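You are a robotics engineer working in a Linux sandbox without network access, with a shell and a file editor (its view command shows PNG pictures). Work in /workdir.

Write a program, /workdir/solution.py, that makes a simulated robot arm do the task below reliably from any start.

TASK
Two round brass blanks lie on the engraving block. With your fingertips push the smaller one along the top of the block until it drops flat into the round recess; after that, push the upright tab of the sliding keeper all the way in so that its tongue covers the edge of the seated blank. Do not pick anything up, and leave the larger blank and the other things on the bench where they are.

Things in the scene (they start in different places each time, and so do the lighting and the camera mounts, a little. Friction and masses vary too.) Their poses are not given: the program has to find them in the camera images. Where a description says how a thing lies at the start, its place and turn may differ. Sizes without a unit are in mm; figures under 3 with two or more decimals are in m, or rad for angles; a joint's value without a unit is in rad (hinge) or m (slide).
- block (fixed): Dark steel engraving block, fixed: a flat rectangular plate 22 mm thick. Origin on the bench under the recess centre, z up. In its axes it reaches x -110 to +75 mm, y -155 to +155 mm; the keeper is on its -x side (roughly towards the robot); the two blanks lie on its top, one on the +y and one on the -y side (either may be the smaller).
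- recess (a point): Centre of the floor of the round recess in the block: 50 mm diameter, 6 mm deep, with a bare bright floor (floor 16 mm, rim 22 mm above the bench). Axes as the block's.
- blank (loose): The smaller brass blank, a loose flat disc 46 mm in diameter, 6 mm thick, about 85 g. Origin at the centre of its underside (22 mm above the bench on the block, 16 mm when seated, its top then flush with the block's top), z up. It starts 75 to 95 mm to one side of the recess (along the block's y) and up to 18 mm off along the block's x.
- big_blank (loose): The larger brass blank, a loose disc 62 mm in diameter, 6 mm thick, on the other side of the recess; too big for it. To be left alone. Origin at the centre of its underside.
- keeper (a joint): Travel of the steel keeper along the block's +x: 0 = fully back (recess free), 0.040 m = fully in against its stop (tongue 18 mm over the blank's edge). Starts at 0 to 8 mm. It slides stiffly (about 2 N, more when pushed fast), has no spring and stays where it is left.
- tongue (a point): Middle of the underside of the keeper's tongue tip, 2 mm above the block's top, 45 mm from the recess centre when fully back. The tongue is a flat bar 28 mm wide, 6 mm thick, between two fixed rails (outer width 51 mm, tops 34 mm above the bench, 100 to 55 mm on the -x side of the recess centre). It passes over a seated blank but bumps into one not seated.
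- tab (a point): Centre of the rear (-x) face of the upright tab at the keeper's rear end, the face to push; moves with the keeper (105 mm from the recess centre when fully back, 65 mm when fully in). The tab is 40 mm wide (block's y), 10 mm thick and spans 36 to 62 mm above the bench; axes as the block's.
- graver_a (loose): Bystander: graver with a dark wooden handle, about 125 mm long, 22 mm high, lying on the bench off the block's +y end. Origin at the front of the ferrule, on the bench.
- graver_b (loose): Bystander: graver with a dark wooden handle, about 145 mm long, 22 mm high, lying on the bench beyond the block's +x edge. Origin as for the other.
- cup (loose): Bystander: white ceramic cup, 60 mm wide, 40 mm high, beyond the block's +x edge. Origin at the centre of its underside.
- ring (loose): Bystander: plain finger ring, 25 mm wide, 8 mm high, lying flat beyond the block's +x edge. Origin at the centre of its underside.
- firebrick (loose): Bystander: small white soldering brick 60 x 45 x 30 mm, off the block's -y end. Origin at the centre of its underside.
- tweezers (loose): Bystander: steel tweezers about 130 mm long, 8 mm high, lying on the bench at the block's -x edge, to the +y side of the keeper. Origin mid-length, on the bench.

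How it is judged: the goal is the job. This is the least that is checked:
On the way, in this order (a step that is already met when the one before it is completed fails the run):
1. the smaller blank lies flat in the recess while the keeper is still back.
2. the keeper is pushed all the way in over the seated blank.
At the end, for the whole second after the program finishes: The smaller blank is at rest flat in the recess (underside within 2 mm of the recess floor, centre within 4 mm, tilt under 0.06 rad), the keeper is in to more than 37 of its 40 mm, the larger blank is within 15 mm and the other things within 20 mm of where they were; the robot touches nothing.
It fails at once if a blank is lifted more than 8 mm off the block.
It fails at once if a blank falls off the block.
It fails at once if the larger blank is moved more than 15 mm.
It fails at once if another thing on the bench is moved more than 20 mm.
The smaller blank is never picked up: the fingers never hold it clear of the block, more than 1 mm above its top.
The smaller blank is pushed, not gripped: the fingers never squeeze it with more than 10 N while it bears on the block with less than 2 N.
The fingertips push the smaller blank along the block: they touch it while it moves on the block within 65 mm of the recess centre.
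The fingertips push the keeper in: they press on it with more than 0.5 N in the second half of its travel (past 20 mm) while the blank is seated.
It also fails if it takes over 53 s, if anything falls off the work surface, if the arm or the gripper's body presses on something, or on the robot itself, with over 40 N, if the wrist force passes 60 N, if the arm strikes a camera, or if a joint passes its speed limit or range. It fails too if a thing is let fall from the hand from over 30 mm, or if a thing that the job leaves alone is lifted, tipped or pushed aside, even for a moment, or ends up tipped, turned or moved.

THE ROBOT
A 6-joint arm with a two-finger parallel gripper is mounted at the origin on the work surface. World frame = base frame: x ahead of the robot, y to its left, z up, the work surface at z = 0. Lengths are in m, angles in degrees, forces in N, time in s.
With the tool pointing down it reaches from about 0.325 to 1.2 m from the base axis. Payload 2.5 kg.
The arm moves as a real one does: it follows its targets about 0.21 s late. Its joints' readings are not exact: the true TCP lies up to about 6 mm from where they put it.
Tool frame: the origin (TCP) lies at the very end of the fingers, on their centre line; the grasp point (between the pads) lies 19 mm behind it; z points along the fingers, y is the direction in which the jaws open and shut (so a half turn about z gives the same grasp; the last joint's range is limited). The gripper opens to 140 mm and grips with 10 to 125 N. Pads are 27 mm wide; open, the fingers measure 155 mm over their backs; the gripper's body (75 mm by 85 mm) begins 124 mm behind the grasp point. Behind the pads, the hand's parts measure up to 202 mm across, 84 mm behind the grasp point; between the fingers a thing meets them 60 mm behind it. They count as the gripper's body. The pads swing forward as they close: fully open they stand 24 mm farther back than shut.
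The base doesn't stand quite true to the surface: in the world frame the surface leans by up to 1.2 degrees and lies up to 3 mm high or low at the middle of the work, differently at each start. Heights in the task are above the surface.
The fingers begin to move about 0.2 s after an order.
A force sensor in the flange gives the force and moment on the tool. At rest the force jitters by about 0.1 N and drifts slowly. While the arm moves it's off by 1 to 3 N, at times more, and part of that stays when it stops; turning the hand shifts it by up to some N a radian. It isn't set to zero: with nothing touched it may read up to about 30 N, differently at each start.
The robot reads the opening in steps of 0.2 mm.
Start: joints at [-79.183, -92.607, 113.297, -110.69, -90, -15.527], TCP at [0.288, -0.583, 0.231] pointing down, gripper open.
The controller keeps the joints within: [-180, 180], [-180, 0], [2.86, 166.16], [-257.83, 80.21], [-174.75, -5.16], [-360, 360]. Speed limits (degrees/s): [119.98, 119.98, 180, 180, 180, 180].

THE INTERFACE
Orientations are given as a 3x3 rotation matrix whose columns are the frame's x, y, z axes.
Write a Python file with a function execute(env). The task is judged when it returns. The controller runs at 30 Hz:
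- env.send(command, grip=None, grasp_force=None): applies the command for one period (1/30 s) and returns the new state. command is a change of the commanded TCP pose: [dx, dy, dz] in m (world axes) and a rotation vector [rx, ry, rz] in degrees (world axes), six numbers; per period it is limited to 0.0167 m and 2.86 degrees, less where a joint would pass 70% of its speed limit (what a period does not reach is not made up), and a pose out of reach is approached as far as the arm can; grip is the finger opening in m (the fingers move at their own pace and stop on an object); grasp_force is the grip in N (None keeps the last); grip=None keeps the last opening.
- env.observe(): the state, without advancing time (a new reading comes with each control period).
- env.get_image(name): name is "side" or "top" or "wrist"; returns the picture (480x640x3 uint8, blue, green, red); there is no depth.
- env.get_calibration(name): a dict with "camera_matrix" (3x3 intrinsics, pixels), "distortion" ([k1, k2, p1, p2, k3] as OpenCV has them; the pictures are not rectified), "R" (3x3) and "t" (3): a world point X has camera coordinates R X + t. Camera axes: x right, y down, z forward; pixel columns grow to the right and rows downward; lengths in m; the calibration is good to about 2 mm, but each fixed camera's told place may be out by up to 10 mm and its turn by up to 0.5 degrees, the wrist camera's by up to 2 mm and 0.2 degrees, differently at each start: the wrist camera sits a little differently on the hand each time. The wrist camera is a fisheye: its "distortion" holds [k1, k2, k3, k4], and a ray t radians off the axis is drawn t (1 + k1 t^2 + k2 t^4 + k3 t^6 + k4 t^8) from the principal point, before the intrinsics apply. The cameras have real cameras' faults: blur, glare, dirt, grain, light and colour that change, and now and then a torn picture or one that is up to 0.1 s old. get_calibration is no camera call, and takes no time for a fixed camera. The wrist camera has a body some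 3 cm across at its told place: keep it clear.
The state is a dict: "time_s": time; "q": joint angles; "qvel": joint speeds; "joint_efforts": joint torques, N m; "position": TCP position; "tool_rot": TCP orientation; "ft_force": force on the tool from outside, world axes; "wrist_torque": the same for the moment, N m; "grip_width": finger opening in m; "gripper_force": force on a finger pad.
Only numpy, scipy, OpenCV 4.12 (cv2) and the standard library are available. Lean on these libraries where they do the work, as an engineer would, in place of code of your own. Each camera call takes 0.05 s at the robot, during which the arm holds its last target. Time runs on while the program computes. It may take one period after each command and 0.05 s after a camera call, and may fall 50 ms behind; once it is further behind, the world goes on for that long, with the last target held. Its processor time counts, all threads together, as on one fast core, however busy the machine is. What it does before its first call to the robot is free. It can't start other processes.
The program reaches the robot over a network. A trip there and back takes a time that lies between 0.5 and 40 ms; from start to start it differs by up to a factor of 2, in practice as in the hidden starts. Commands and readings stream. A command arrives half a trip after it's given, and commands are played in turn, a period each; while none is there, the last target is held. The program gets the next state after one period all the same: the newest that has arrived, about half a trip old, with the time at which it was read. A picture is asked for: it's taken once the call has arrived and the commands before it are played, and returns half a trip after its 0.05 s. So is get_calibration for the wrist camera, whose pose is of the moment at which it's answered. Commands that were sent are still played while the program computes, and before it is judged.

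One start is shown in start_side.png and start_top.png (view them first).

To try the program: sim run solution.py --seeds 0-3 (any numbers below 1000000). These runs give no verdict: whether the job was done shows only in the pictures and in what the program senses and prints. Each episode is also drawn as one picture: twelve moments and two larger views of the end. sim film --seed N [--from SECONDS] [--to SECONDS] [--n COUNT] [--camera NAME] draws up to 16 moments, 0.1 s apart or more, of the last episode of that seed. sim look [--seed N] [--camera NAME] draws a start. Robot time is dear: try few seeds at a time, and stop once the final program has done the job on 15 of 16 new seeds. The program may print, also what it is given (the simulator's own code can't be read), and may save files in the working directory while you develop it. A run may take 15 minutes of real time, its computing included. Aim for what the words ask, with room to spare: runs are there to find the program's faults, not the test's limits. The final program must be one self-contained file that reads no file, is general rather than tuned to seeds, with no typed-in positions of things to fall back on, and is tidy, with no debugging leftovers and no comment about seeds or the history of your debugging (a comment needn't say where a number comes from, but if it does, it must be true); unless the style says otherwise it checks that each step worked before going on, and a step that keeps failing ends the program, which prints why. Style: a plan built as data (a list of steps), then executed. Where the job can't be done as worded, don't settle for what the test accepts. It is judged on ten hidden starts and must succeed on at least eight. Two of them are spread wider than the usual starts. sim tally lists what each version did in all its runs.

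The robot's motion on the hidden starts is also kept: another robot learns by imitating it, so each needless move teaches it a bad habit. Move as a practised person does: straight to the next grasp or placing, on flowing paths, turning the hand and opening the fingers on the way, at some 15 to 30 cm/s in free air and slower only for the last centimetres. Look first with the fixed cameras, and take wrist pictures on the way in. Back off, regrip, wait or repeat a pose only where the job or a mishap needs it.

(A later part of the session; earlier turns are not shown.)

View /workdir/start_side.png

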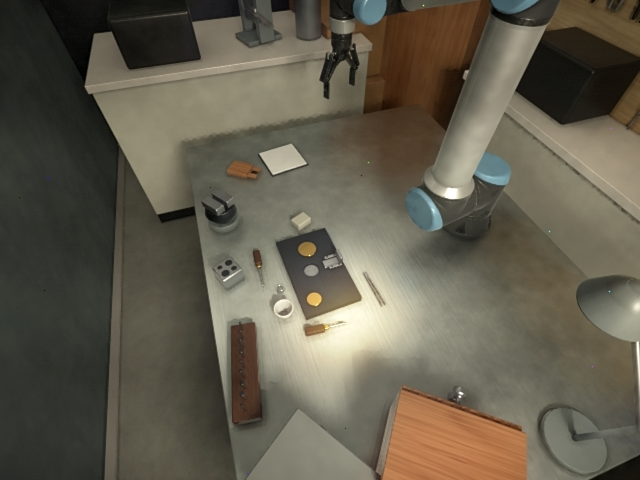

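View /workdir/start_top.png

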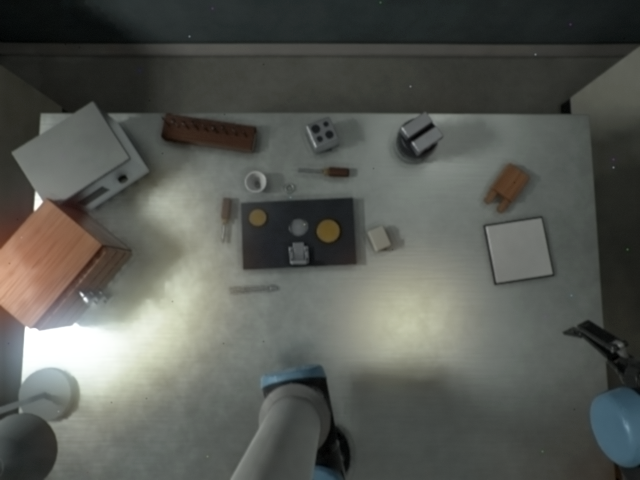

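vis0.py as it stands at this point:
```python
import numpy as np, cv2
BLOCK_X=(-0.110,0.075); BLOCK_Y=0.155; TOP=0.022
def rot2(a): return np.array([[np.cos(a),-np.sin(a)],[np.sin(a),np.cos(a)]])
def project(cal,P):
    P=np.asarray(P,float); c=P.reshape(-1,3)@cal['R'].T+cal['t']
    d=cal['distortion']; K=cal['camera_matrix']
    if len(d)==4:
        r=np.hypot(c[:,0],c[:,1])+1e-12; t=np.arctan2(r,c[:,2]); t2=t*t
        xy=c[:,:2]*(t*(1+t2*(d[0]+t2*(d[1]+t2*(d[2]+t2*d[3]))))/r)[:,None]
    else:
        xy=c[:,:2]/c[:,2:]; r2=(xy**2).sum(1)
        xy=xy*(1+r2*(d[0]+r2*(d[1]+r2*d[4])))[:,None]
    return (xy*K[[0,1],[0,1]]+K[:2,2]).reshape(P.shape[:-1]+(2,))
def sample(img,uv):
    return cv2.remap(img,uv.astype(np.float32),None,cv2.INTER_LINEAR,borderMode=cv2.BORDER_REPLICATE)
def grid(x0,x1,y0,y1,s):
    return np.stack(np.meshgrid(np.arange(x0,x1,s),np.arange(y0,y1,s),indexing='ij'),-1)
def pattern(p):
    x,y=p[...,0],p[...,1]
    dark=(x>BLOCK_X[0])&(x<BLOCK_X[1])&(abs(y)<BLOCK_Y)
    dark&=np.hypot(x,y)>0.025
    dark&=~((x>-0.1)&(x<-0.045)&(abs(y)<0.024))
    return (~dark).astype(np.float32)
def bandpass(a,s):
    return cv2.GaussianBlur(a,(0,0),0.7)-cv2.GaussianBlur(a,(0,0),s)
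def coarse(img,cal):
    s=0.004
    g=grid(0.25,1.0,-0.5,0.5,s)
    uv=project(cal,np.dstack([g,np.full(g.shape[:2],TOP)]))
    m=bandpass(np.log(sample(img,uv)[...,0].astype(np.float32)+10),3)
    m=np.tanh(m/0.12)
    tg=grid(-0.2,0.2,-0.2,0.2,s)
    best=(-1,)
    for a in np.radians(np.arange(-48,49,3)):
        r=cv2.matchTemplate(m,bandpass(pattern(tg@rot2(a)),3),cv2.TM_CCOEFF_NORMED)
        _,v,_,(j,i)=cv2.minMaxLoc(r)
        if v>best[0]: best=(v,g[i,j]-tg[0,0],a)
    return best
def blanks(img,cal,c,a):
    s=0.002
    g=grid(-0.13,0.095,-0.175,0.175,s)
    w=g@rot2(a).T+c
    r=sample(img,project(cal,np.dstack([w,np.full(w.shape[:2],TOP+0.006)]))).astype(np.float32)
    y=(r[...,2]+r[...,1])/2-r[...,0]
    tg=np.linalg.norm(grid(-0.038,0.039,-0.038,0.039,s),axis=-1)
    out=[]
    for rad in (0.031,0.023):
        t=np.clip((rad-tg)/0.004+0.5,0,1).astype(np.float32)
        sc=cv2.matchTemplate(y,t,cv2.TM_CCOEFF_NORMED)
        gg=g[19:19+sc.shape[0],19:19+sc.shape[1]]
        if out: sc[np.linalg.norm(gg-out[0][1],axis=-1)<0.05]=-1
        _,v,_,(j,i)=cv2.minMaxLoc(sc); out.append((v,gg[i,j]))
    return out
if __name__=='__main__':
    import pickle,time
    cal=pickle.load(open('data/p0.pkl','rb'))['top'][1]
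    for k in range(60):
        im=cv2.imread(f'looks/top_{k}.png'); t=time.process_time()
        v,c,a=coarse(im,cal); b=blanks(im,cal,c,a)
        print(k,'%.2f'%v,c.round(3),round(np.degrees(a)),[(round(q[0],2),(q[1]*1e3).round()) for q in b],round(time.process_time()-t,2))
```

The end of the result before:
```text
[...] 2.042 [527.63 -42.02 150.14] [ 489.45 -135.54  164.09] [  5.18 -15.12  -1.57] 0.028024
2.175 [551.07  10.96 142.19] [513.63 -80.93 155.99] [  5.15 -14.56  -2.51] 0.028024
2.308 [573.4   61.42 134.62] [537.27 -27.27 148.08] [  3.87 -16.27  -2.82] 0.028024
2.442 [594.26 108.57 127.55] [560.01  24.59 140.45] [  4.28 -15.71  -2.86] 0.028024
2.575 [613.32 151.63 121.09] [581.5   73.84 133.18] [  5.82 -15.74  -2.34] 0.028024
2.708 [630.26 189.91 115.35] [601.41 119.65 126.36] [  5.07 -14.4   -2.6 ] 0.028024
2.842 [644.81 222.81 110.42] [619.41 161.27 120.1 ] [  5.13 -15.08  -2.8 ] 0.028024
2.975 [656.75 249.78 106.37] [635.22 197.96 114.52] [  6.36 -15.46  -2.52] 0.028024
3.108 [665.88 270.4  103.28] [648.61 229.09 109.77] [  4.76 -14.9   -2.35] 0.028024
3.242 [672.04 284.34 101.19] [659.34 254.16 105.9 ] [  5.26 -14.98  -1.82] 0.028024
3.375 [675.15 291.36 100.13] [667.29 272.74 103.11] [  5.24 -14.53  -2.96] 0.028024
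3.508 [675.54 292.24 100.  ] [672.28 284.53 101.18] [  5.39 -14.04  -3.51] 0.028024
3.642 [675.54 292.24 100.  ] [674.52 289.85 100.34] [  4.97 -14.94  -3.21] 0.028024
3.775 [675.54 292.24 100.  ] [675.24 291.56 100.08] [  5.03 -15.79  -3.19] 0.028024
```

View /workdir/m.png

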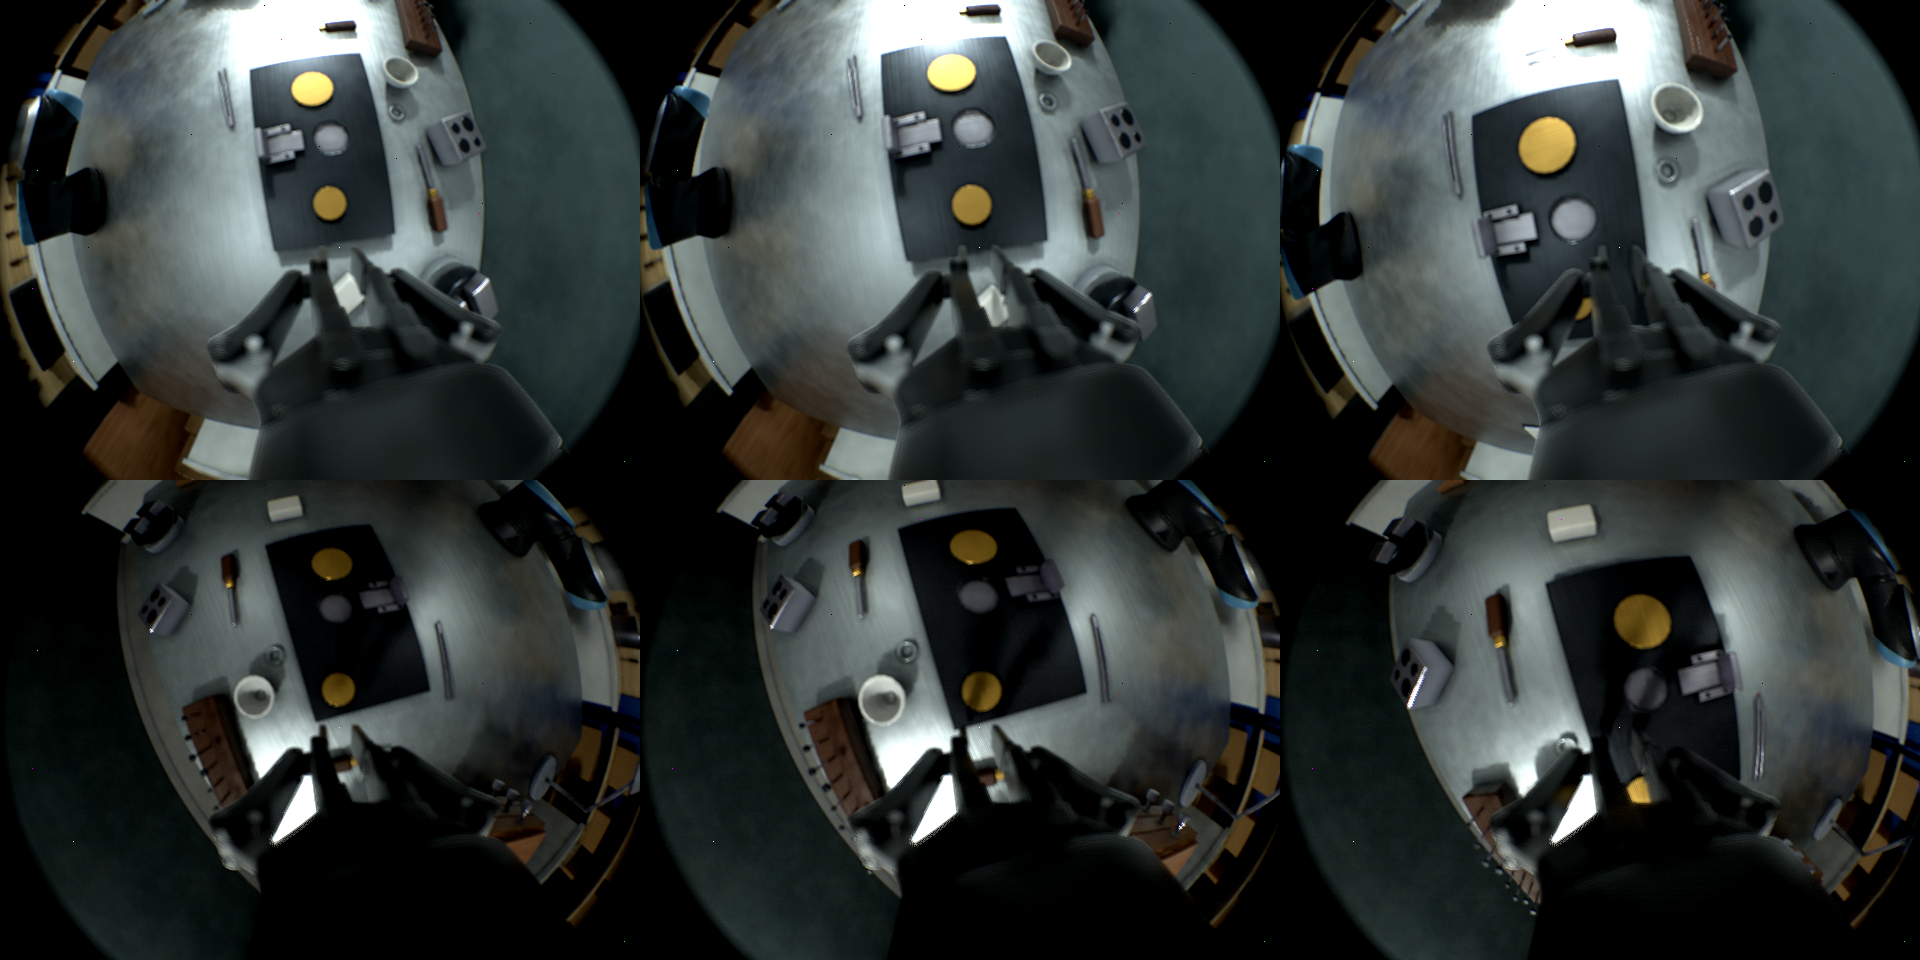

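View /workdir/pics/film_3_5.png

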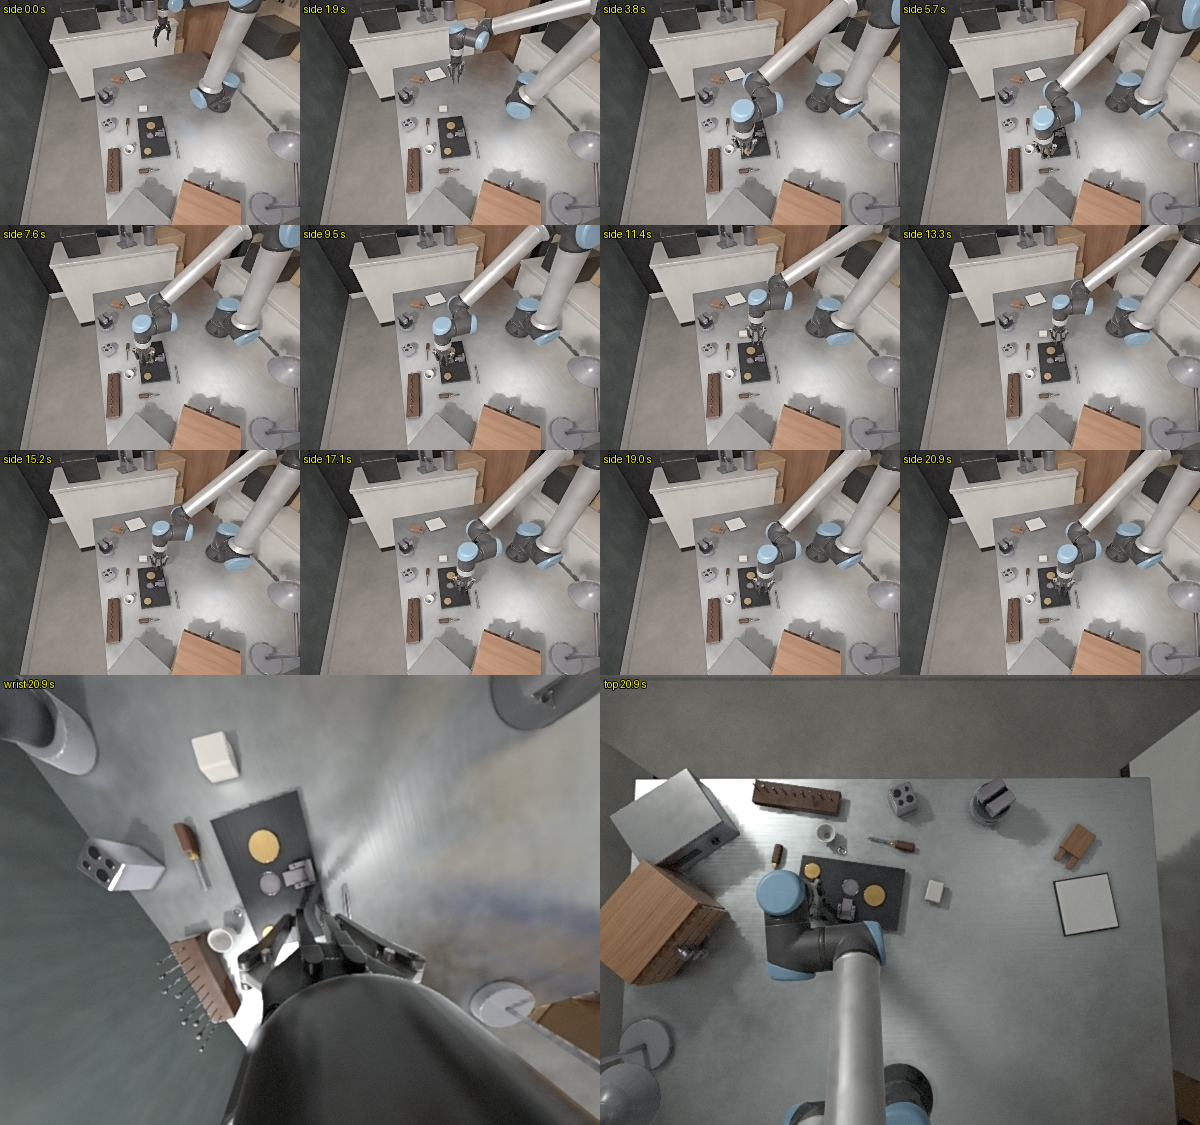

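```bash
cd /workdir; python -c "
import pickle,glob,cv2,numpy as np
rows=[]
for f in sorted(glob.glob('data/probe_*')):
  D=pickle.load(open(f,'rb'))
  rows.append(np.hstack([cv2.resize((255*(D['pics'][i][0][30:290,230:430]/255.)**0.6).astype(np.uint8),None,fx=3,fy=3,interpolation=cv2.INTER_CUBIC) for i in (1,2,4)]))
cv2.imwrite('m.png',np.vstack(rows))"
```

View /workdir/m.png

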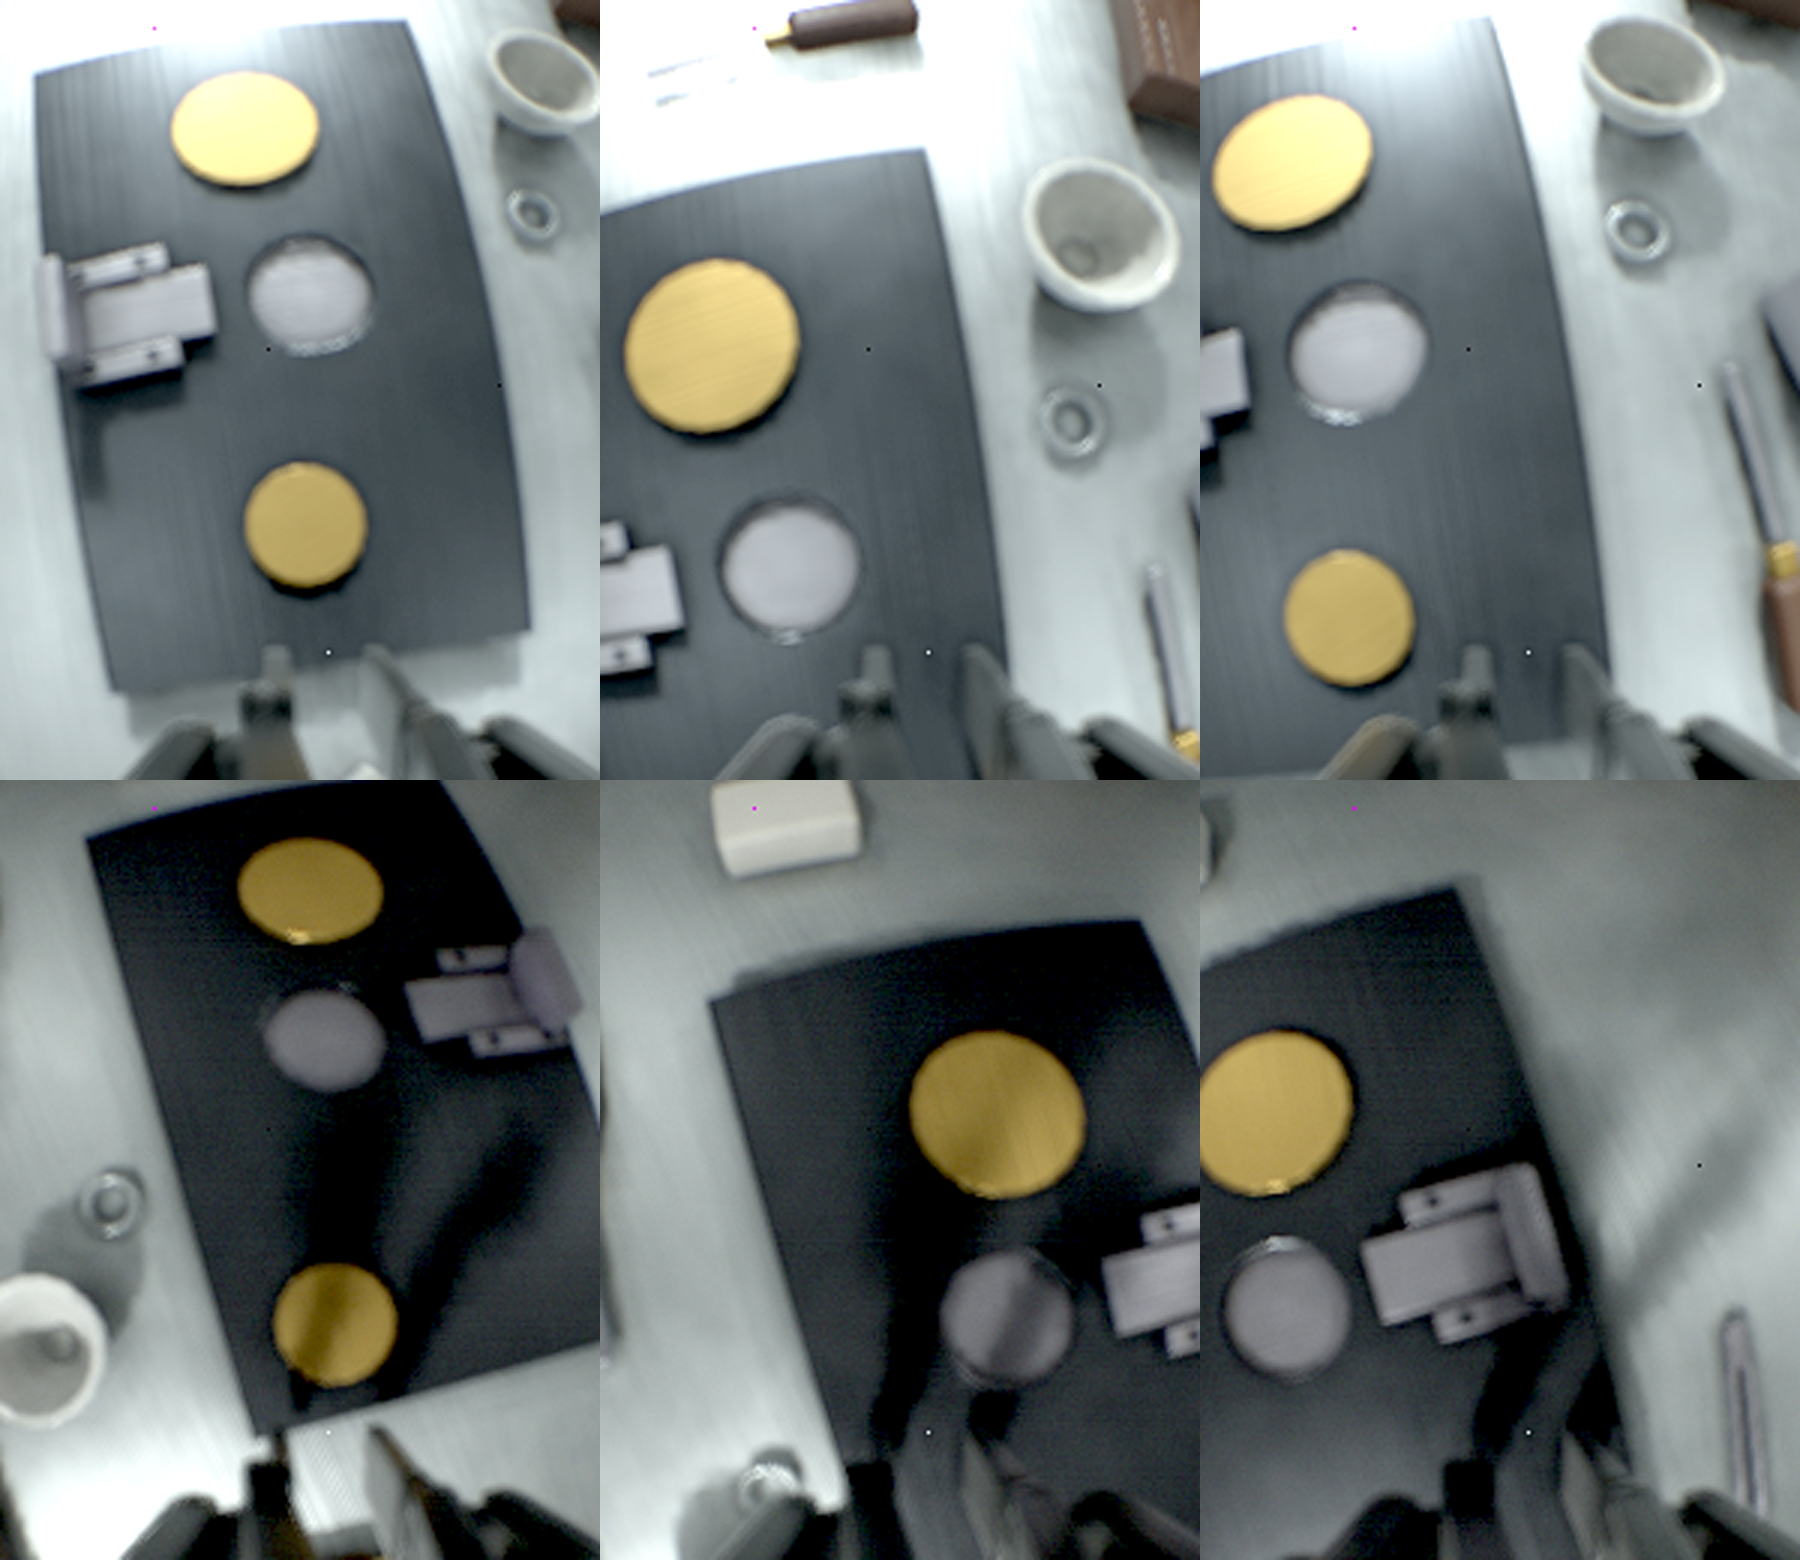

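```bash
cd /workdir; for s in $(seq 60 179); do p=$(sim look --seed $s --camera top | awk '{print $2}'); cp $p looks/top_$s.png; done
cat > comp.py <<'E'
from vis0 import *
import pickle
cal=pickle.load(open('data/p0.pkl','rb'))['top'][1]
g=grid(-0.2,0.2,-0.28,0.28,0.001)[::-1,::-1]
ims=[];S=[];B=[];C=[]
for k in range(180):
    im=cv2.imread(f'looks/top_{k}.png'); v,c,a=coarse(im,cal); b=blanks(im,cal,c,a)
    r=sample(im,project(cal,np.dstack([g@rot2(a).T+c,np.full(g.shape[:2],TOP)])))
    ims.append(r);S.append(b[1][1]);B.append(b[0][1]);C.append([*c,np.degrees(a),v,b[0][0],b[1][0]])
S=np.array(S)*1e3;B=np.array(B)*1e3;C=np.array(C)
print(S.min(0),S.max(0),B.min(0),B.max(0),C.min(0),C.max(0))
d=np.linalg.norm(S,axis=1)
print('near',[(k,S[k].round()) for k in np.argsort(d)[:10]])
o=np.minimum(155-abs(S[:,1]),np.minimum(75-S[:,0],S[:,0]+110)); idx=np.argsort(o)[:15]
print('edge',[(k,S[k].round()) for k in idx])
kk=np.hypot(np.maximum(S[:,0]+55,0),abs(S[:,1])-25.5); i2=np.argsort(kk)[:5]; print('keeper',[(k,S[k].round()) for k in i2])
t=[cv2.putText(ims[k].copy(),str(k),(5,25),0,0.8,(0,0,255),2) for k in [*idx,*i2]]
cv2.imwrite('m.png',cv2.resize(np.vstack([np.hstack(t[4*r:4*r+4]) for r in range(5)]),None,fx=.85,fy=.85))
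E
python comp.py
```

View /workdir/m.png

```text
[ -74. -117.] [ 44. 119.] [-22. -95.] [20. 97.] [  0.502       -0.208      -21.           0.4398517    0.91510141
   0.91228151] [ 0.686       0.176      21.          0.68374503  0.94043654  0.94120693]
near [(np.int64(57), array([36., -1.])), (np.int64(92), array([ 14., -35.])), (np.int64(21), array([ 4., 41.])), (np.int64(62), array([-4., 49.])), (np.int64(20), array([ 4., 49.])), (np.int64(177), array([32., 41.])), (np.int64(74), array([-4., 55.])), (np.int64(121), array([ 26., -49.])), (np.int64(55), array([ 4., 57.])), (np.int64(16), array([ -8., -57.]))]
edge [(np.int64(134), array([ 44., 115.])), (np.int64(9), array([ 24., 119.])), (np.int64(168), array([-74., -89.])), (np.int64(40), array([-68., 117.])), (np.int64(84), array([ 28., 117.])), (np.int64(44), array([-72., -99.])), (np.int64(79), array([ -22., -117.])), (np.int64(0), array([ -70., -117.])), (np.int64(154), array([ -16., -117.])), (np.int64(57), array([36., -1.])), (np.int64(100), array([ 24., 115.])), (np.int64(5), array([ 32., 115.])), (np.int64(111), array([-54., 115.])), (np.int64(94), array([-56., 115.])), (np.int64(8), array([-70.,  83.]))]
keeper [(np.int64(81), array([-44., -75.])), (np.int64(96), array([-58., -77.])), (np.int64(51), array([-54.,  77.])), (np.int64(72), array([-44., -77.])), (np.int64(66), array([-20.,  65.]))]
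```

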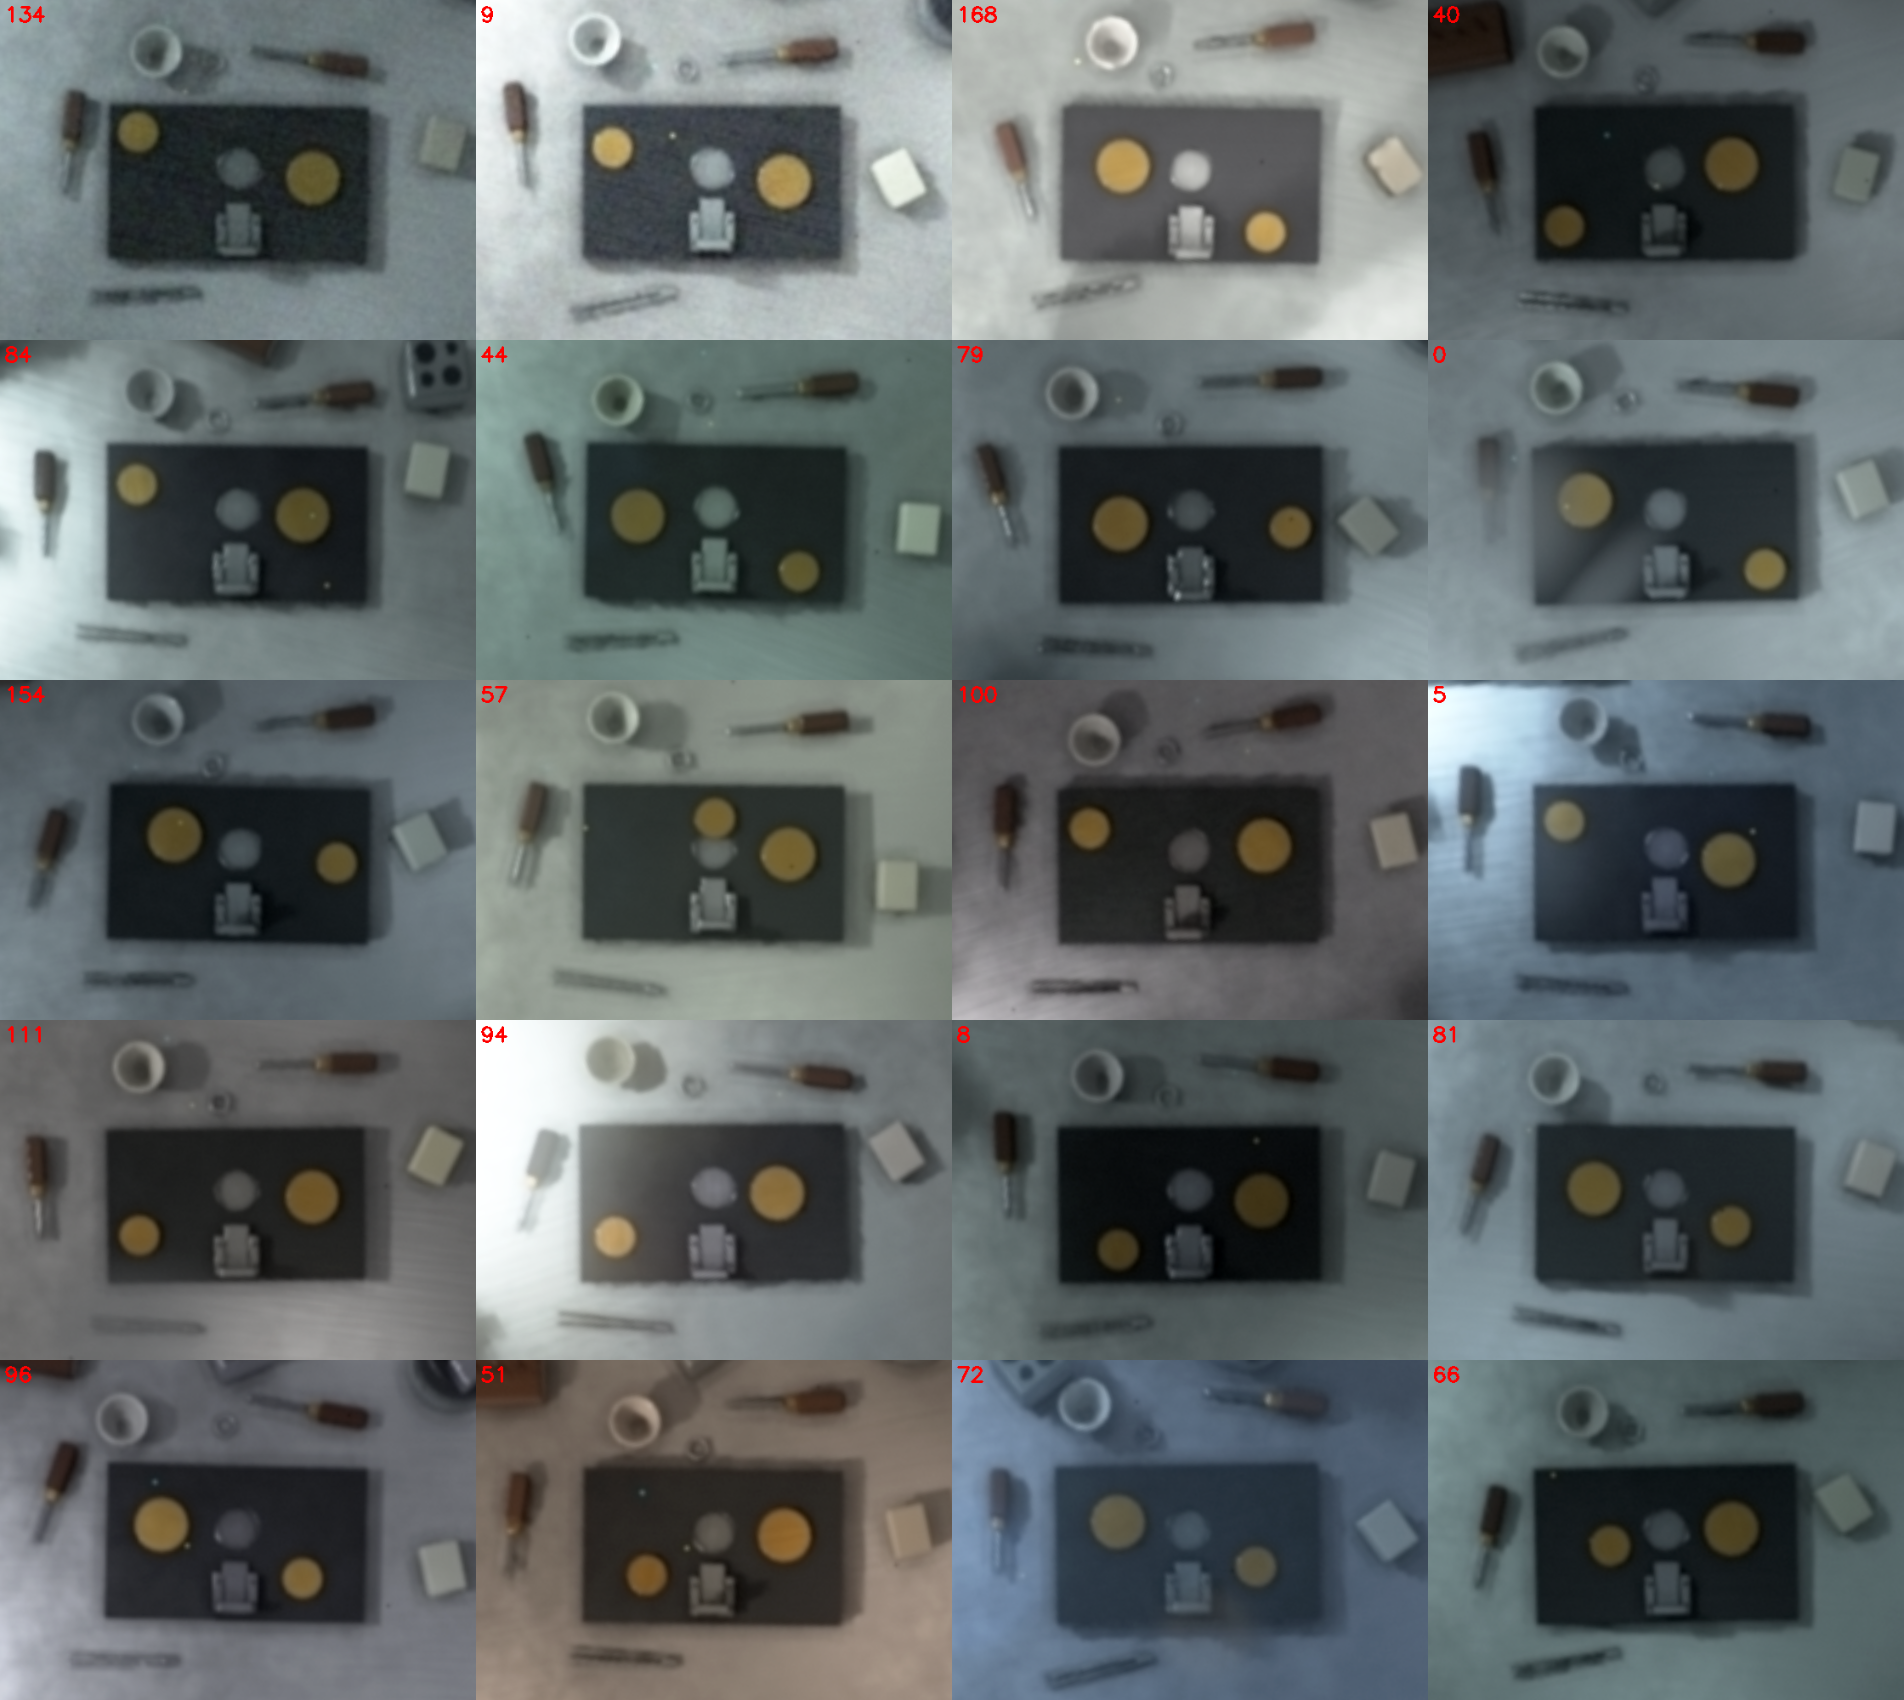

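```bash
cd /workdir; cat > part1.py <<'E'
"""Push the smaller brass blank into the recess, then slide the keeper over it.

The part-open fingertips form a cradle that keeps the round blank centred while it is
pushed. The top camera gives the rough layout, the wrist camera the exact one, and a light
touch on the block the height. Lengths are in m and angles in rad. A hand pose is
(x, y, z, heading), with the fingers down and the heading that of the tool's x axis.
"""
from collections import deque
from dataclasses import dataclass
from typing import Callable, Optional

import cv2
import numpy as np
from scipy.optimize import least_squares
from scipy.spatial.transform import Rotation

# The work, in the block's frame: origin at the recess centre, level with the block's top.
BLOCK_LO, BLOCK_HI = np.array([-0.110, -0.155]), np.array([0.075, 0.155])
BLOCK_HEIGHT = 0.022
RECESS_RADIUS = 0.025
BLANK_RADIUS, BIG_RADIUS, BLANK_HEIGHT = 0.023, 0.031, 0.006
KEEPER_BOXES = [((-0.105, -0.0255), (-0.055, 0.0255)),   # rails and tab
                ((-0.055, -0.014), (-0.037, 0.014))]     # tongue, as far in as it may start
TAB_BACK_X, TAB_IN_X, TAB_TOP = -0.105, -0.065, 0.040

# The hand.
PAD_WIDTH, PAD_THICKNESS = 0.027, 0.0075
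CRADLE_OPENING, TAB_OPENING = 0.031, 0.010
CRADLE_REACH = PAD_WIDTH / 2 + np.sqrt(BLANK_RADIUS ** 2 - (CRADLE_OPENING / 2) ** 2)


class StepFailed(Exception):
    """A step's check did not hold; the message says why."""


def direction(angle):
    return np.stack([np.cos(angle), np.sin(angle)], axis=-1)


def wrap(angle):
    return (angle + np.pi) % (2 * np.pi) - np.pi


def at_height(xy, z):
    xy = np.asarray(xy, float)
    return np.concatenate([xy, np.full(xy.shape[:-1] + (1,), z)], axis=-1)


def grid(lo, hi, step):
    axes = [np.arange(a, b + step / 2, step) for a, b in zip(lo, hi)]
    return np.stack(np.meshgrid(*axes, indexing="ij"), axis=-1)


@dataclass
class Frame:
    """A rigid placement: local point -> parent point."""
    rot: np.ndarray
    origin: np.ndarray

    @classmethod
    def level(cls, origin, yaw):
        return cls(Rotation.from_euler("z", yaw).as_matrix(), np.asarray(origin, float))

    @property
    def yaw(self):
        return np.arctan2(self.rot[1, 0], self.rot[0, 0])

    def to_parent(self, points):
        return np.asarray(points) @ self.rot.T + self.origin

    def to_local(self, points):
        return (np.asarray(points) - self.origin) @ self.rot

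    def compose(self, child):
        return Frame(self.rot @ child.rot, self.to_parent(child.origin))

    def inverse(self):
        return Frame(self.rot.T, -self.origin @ self.rot)


# ---------------------------------------------------------------------------- vision

class View:
    """A picture together with the camera that took it."""

    def __init__(self, image, calibration, camera):
        self.camera = camera
        self.matrix = np.asarray(calibration["camera_matrix"], float)
        self.distortion = np.asarray(calibration["distortion"], float)
        self.fisheye = len(self.distortion) == 4
        self.blue, self.green, red = cv2.split(image.astype(np.float32))
        self.brass = (red + self.green) / 2 - self.blue

    def project(self, points):
        local = self.camera.to_local(points).reshape(-1, 1, 3)
        project = cv2.fisheye.projectPoints if self.fisheye else cv2.projectPoints
        pixels, _ = project(local, np.zeros(3), np.zeros(3), self.matrix, self.distortion)
        return pixels.reshape(points.shape[:-1] + (2,))


def camera_frame(calibration):
    return Frame(np.asarray(calibration["R"]), np.asarray(calibration["t"])).inverse()


def sample(channel, pixels):
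    return cv2.remap(channel, pixels.astype(np.float32), None, cv2.INTER_LINEAR,
                     borderMode=cv2.BORDER_REPLICATE)


def band_pass(image):
    return cv2.GaussianBlur(image, (0, 0), 0.7) - cv2.GaussianBlur(image, (0, 0), 3)


def block_pattern(xy):
    """The block from above: 0 on the dark steel, 1 on the bench, recess and keeper."""
    bright = (box_distance(xy, BLOCK_LO, BLOCK_HI) > 0) | (keeper_distance(xy) < 0)
    return (bright | (np.linalg.norm(xy, axis=-1) < RECESS_RADIUS)).astype(np.float32)


def find_block(view, centre, span, yaws):
    """Rough, level frame of the block, by template search within span of centre."""
    step, half = 0.004, 0.192
    area = grid(centre[:2] - span - half, centre[:2] + span + half, step)
    flat = sample(view.blue, view.project(at_height(area, centre[2])))
    flat = np.tanh(band_pass(np.log(flat + 10)) / 0.12)
    cells = grid((-half, -half), (half, half), step)
    matches = []
    for yaw in yaws:
        pattern = block_pattern(cells @ Frame.level(centre, yaw).rot[:2, :2])
        scores = cv2.matchTemplate(flat, band_pass(pattern), cv2.TM_CCOEFF_NORMED)
        _, score, _, (column, row) = cv2.minMaxLoc(scores)
        matches.append((score, yaw, *(area[row, column] + half)))
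    score, yaw, x, y = max(matches)
    if score < 0.2:
        raise StepFailed("the block is not to be seen")
    return Frame.level((x, y, centre[2]), yaw)


def find_blanks(view, block):
    """Rough centres of the smaller and the larger blank, in the block's frame."""
    step, half = 0.002, 0.038
    area = grid(BLOCK_LO - 0.02, BLOCK_HI + 0.02, step)
    flat = sample(view.brass, view.project(block.to_parent(at_height(area, BLANK_HEIGHT))))
    distance = np.linalg.norm(grid((-half, -half), (half, half), step), axis=-1)
    found = []
    for radius in (BIG_RADIUS, BLANK_RADIUS):
        disc = np.clip((radius - distance) / (2 * step) + 0.5, 0, 1).astype(np.float32)
        scores = cv2.matchTemplate(flat, disc, cv2.TM_CCOEFF_NORMED)
        centres = area[:scores.shape[0], :scores.shape[1]] + half
        for taken in found:
            scores[np.linalg.norm(centres - taken, axis=-1) < 2 * BLANK_RADIUS] = -1
        _, score, _, (column, row) = cv2.minMaxLoc(scores)
        if score < 0.55:
            raise StepFailed("a blank is not to be seen")
        found.append(centres[row, column])
    return found[1], found[0]


def find_edges(view, channel, points, outwards, reach):
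    """Where channel rises most steeply within reach pixels of each outline point.

    Returns the edge pixels, the outline's normals in the picture and the steepness.
    """
    along = np.cross([0, 0, 1], outwards)
    pixels = view.project(points)
    tangent = view.project(points + 0.001 * along) - pixels
    tangent /= np.linalg.norm(tangent, axis=1, keepdims=True)
    normal = tangent[:, ::-1] * (-1, 1)
    offsets = np.arange(-reach - 1, reach + 1.1, 0.5)
    lines = pixels[:, None] + offsets[:, None] * normal[:, None]
    profile = sum(sample(channel, lines + k * tangent[:, None]) for k in (-1, 0, 1)) / 3
    slope = profile[:, 2:] - profile[:, :-2]
    rows, peak = np.arange(len(points)), slope[:, 1:-1].argmax(axis=1) + 1
    before, top, after = (slope[rows, peak + k] for k in (-1, 0, 1))
    fraction = np.clip((after - before) / np.maximum(2 * (2 * top - before - after), 1e-6), -1, 1)
    return pixels + (offsets[peak + 1] + 0.5 * fraction)[:, None] * normal, normal, top


def block_outline(eye):
    """Points and outward normals of the block's silhouette, seen from eye (block frame)."""
    corners = np.array([BLOCK_LO, (BLOCK_HI[0], BLOCK_LO[1]), BLOCK_HI, (BLOCK_LO[0], BLOCK_HI[1])])
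    points, normals = [], []
    for start, end in zip(corners, np.roll(corners, -1, axis=0)):
        length = np.linalg.norm(end - start)
        along = (end - start) / length
        outward = along[::-1] * (1, -1)
        side_visible = (eye[:2] - start) @ outward > 0
        xy = start + np.arange(0.012, length - 0.01, 0.005)[:, None] * along
        xy = xy[keeper_distance(xy) > 0.02]
        points.append(at_height(xy, -BLOCK_HEIGHT if side_visible else 0.0))
        normals.append(np.tile([*outward, 0.0], (len(xy), 1)))
    return np.concatenate(points), np.concatenate(normals)


def hidden_by_hand(pixels):
    """The wedge of the wrist picture that the fingers and the gripper fill."""
    below = pixels[:, 1] - 240
    return (below > 0) & (abs(pixels[:, 0] - 340) < 45 + 1.2 * below)


def fit_block(view, block, reaches):
    """Fit the block's place, turn and lean to its outline in a wrist picture."""
    brightness = np.sqrt(view.green + 4)
    for reach in reaches:
        points, normals = block_outline(block.to_local(view.camera.origin))
        edges, across, steepness = find_edges(
            view, brightness, block.to_parent(points), normals @ block.rot.T, reach)
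        usable = ~hidden_by_hand(edges) & (steepness > 0.25) & (edges[:, 1] > 3)
        points, edges, across = points[usable], edges[usable], across[usable]

        def moved(p):
            return block.compose(Frame(Rotation.from_rotvec(p[:3]).as_matrix(), p[3:6]))

        def misfit(p):
            # p[6] is the width by which blur and glare shift every edge.
            errors = ((view.project(moved(p).to_parent(points)) - edges) * across).sum(axis=1)
            return np.append(errors + p[6], 0.3 * p[6])

        fit = least_squares(misfit, np.zeros(7), loss="cauchy", f_scale=reach / 8,
                            x_scale=[0.01] * 3 + [0.001] * 3 + [1], ftol=1e-3, max_nfev=12)
        block = moved(fit.x)
    if np.sum(abs(fit.fun) < 0.8) < 70 or block.rot[2, 2] < np.cos(np.radians(3)):
        raise StepFailed("the block's outline is unclear in the wrist picture")
    fit_block.info = (np.sum(abs(fit.fun) < 0.8), len(fit.fun), np.median(abs(fit.fun)), fit.x[6])  # DEV
    return block


def fit_blank(view, block, centre, height):
    """Fit the centre of the smaller blank, whose top is at height in the block's frame."""
    spokes = direction(np.linspace(0, 2 * np.pi, 48, endpoint=False))

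    def rim(p):
        return block.to_parent(at_height(p[:2] + p[2] * spokes, height))

    circle = np.array([*centre, BLANK_RADIUS])
    for reach in (8, 3):
        edges, across, _ = find_edges(
            view, -view.brass, rim(circle), at_height(spokes, 0) @ block.rot.T, reach)
        fit = least_squares(lambda p: ((view.project(rim(p)) - edges) * across).sum(axis=1),
                            circle, loss="cauchy", f_scale=reach / 6, x_scale=0.001, ftol=1e-3)
        circle = fit.x
    fit_blank.info = (np.mean(abs(fit.fun) < 1), np.median(abs(fit.fun)), circle[2] * 1e3)  # DEV
    if np.mean(abs(fit.fun) < 1) < 0.6 or abs(circle[2] - BLANK_RADIUS) > 0.0025:
        raise StepFailed("the blank's rim is unclear in the wrist picture")
    return circle[:2]


# -------------------------------------------------------------------- the blank's route

def box_distance(xy, lo, hi):
    """Signed distance from a rectangle, negative inside it."""
    excess = np.maximum(lo - xy, xy - hi)
    x, y = excess[..., 0], excess[..., 1]
    return np.hypot(np.maximum(x, 0), np.maximum(y, 0)) + np.minimum(np.maximum(x, y), 0)


def keeper_distance(xy):
    return np.minimum(*(box_distance(xy, *np.array(box)) for box in KEEPER_BOXES))

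E
cat > t1.py <<'E'
from part1 import *
import pickle,glob,time
np.set_printoptions(precision=2,suppress=True,linewidth=170)
for f in sorted(glob.glob('data/probe_*')):
    D=pickle.load(open(f,'rb')); im,cal=D['top']; t=time.process_time()
    v=View(im,cal,camera_frame(cal)); b0=find_block(v,np.array([0.6,0,0.022]),np.array([0.2,0.32]),np.radians(np.arange(-48,49,3)))
    sm,bg=find_blanks(v,b0); print(b0.origin,b0.yaw,sm,bg,time.process_time()-t)
    T=np.array([q[0] for q in D['touch']])+[0,0,0.0002]
    pl=np.linalg.solve(np.c_[T[:,:2],np.ones(3)],T[:,2]); print('touch normal deg',-np.degrees(pl[:2]))
    for im,cal,s in D['pics']:
        t=time.process_time(); v=View(im,cal,camera_frame(cal))
        try:
            b=find_block(v,b0.origin,0.032,[b0.yaw]); t1=time.process_time()-t
            b=fit_block(v,b,(9,4,2.5)); t2=time.process_time()-t
            print(b.origin*1e3,np.degrees([b.yaw,*b.rot[:2,2]]),'touch',b.to_local(T)[:,2]*1e3,np.array(fit_block.info),'%.3f %.3f'%(t1,t2),end=' ')
            c=fit_blank(v,b,sm,0.006); print(c*1e3,np.array(fit_blank.info),'%.3f'%(time.process_time()-t))
        except StepFailed as e: print(e)
E
OMP_NUM_THREADS=1 python t1.py
```

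```text
[ 0.66 -0.03  0.02] 0.05235987755982989 [-0.02 -0.09] [-0.02  0.09] 0.08286542400000002
touch normal deg [-1.22 -0.29]
[658.04 -19.38  22.41] [ 3.24 -1.   -0.39] touch [-2.63 -3.33 -2.48] [140.   143.     0.1   -0.58] 0.008 0.025 [-16.61 -93.52] [ 0.98  0.29 23.57] 0.030
[658.5  -15.87  12.02] [ 3.15 -1.07 -0.16] touch [7.54 7.55 7.37] [123.   123.     0.1    1.66] 0.005 0.019 [-16.88 -98.32] [ 1.    0.23 24.64] 0.023
[657.9  -18.91  20.54] [ 3.3  -0.62 -0.33] touch [-0.49 -1.88 -0.39] [98.   99.    0.07 -0.17] 0.004 0.014 the blank's rim is unclear in the wrist picture
the block's outline is unclear in the wrist picture
[658.36 -17.68  18.98] [ 3.31  0.3  -0.27] touch [ 1.76 -1.43  1.84] [115.   116.     0.09   0.09] 0.004 0.015 [-17.69 -96.88] [ 0.94  0.33 23.6 ] 0.019
[0.61 0.14 0.02] -0.15707963267948966 [0.03 0.12] [-0.02 -0.08] 0.07491366799999999
touch normal deg [-0.08 -1.04]
[601.38 138.03  16.03] [-8.61  0.99 -0.76] touch [6.65 3.44 4.88] [165.   165.     0.11   0.27] 0.005 0.018 [ 31.76 118.85] [ 0.98  0.18 24.13] 0.022
[601.42 137.56  15.02] [-8.6   0.6  -0.97] touch [7.17 5.38 5.96] [157.   159.     0.1    0.74] 0.006 0.025 [ 31.55 118.79] [ 0.96  0.23 24.27] 0.030
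[602.14 139.5   18.41] [-8.47  0.51 -0.71] touch [3.89 1.71 3.06] [101.   106.     0.15   0.03] 0.005 0.016 the blank's rim is unclear in the wrist picture
the block is not to be seen
[603.18 137.27  14.64] [-8.75  0.25 -1.49] touch [6.9  7.12 5.86] [ 99.   107.     0.15   1.36] 0.004 0.019 the blank's rim is unclear in the wrist picture
```

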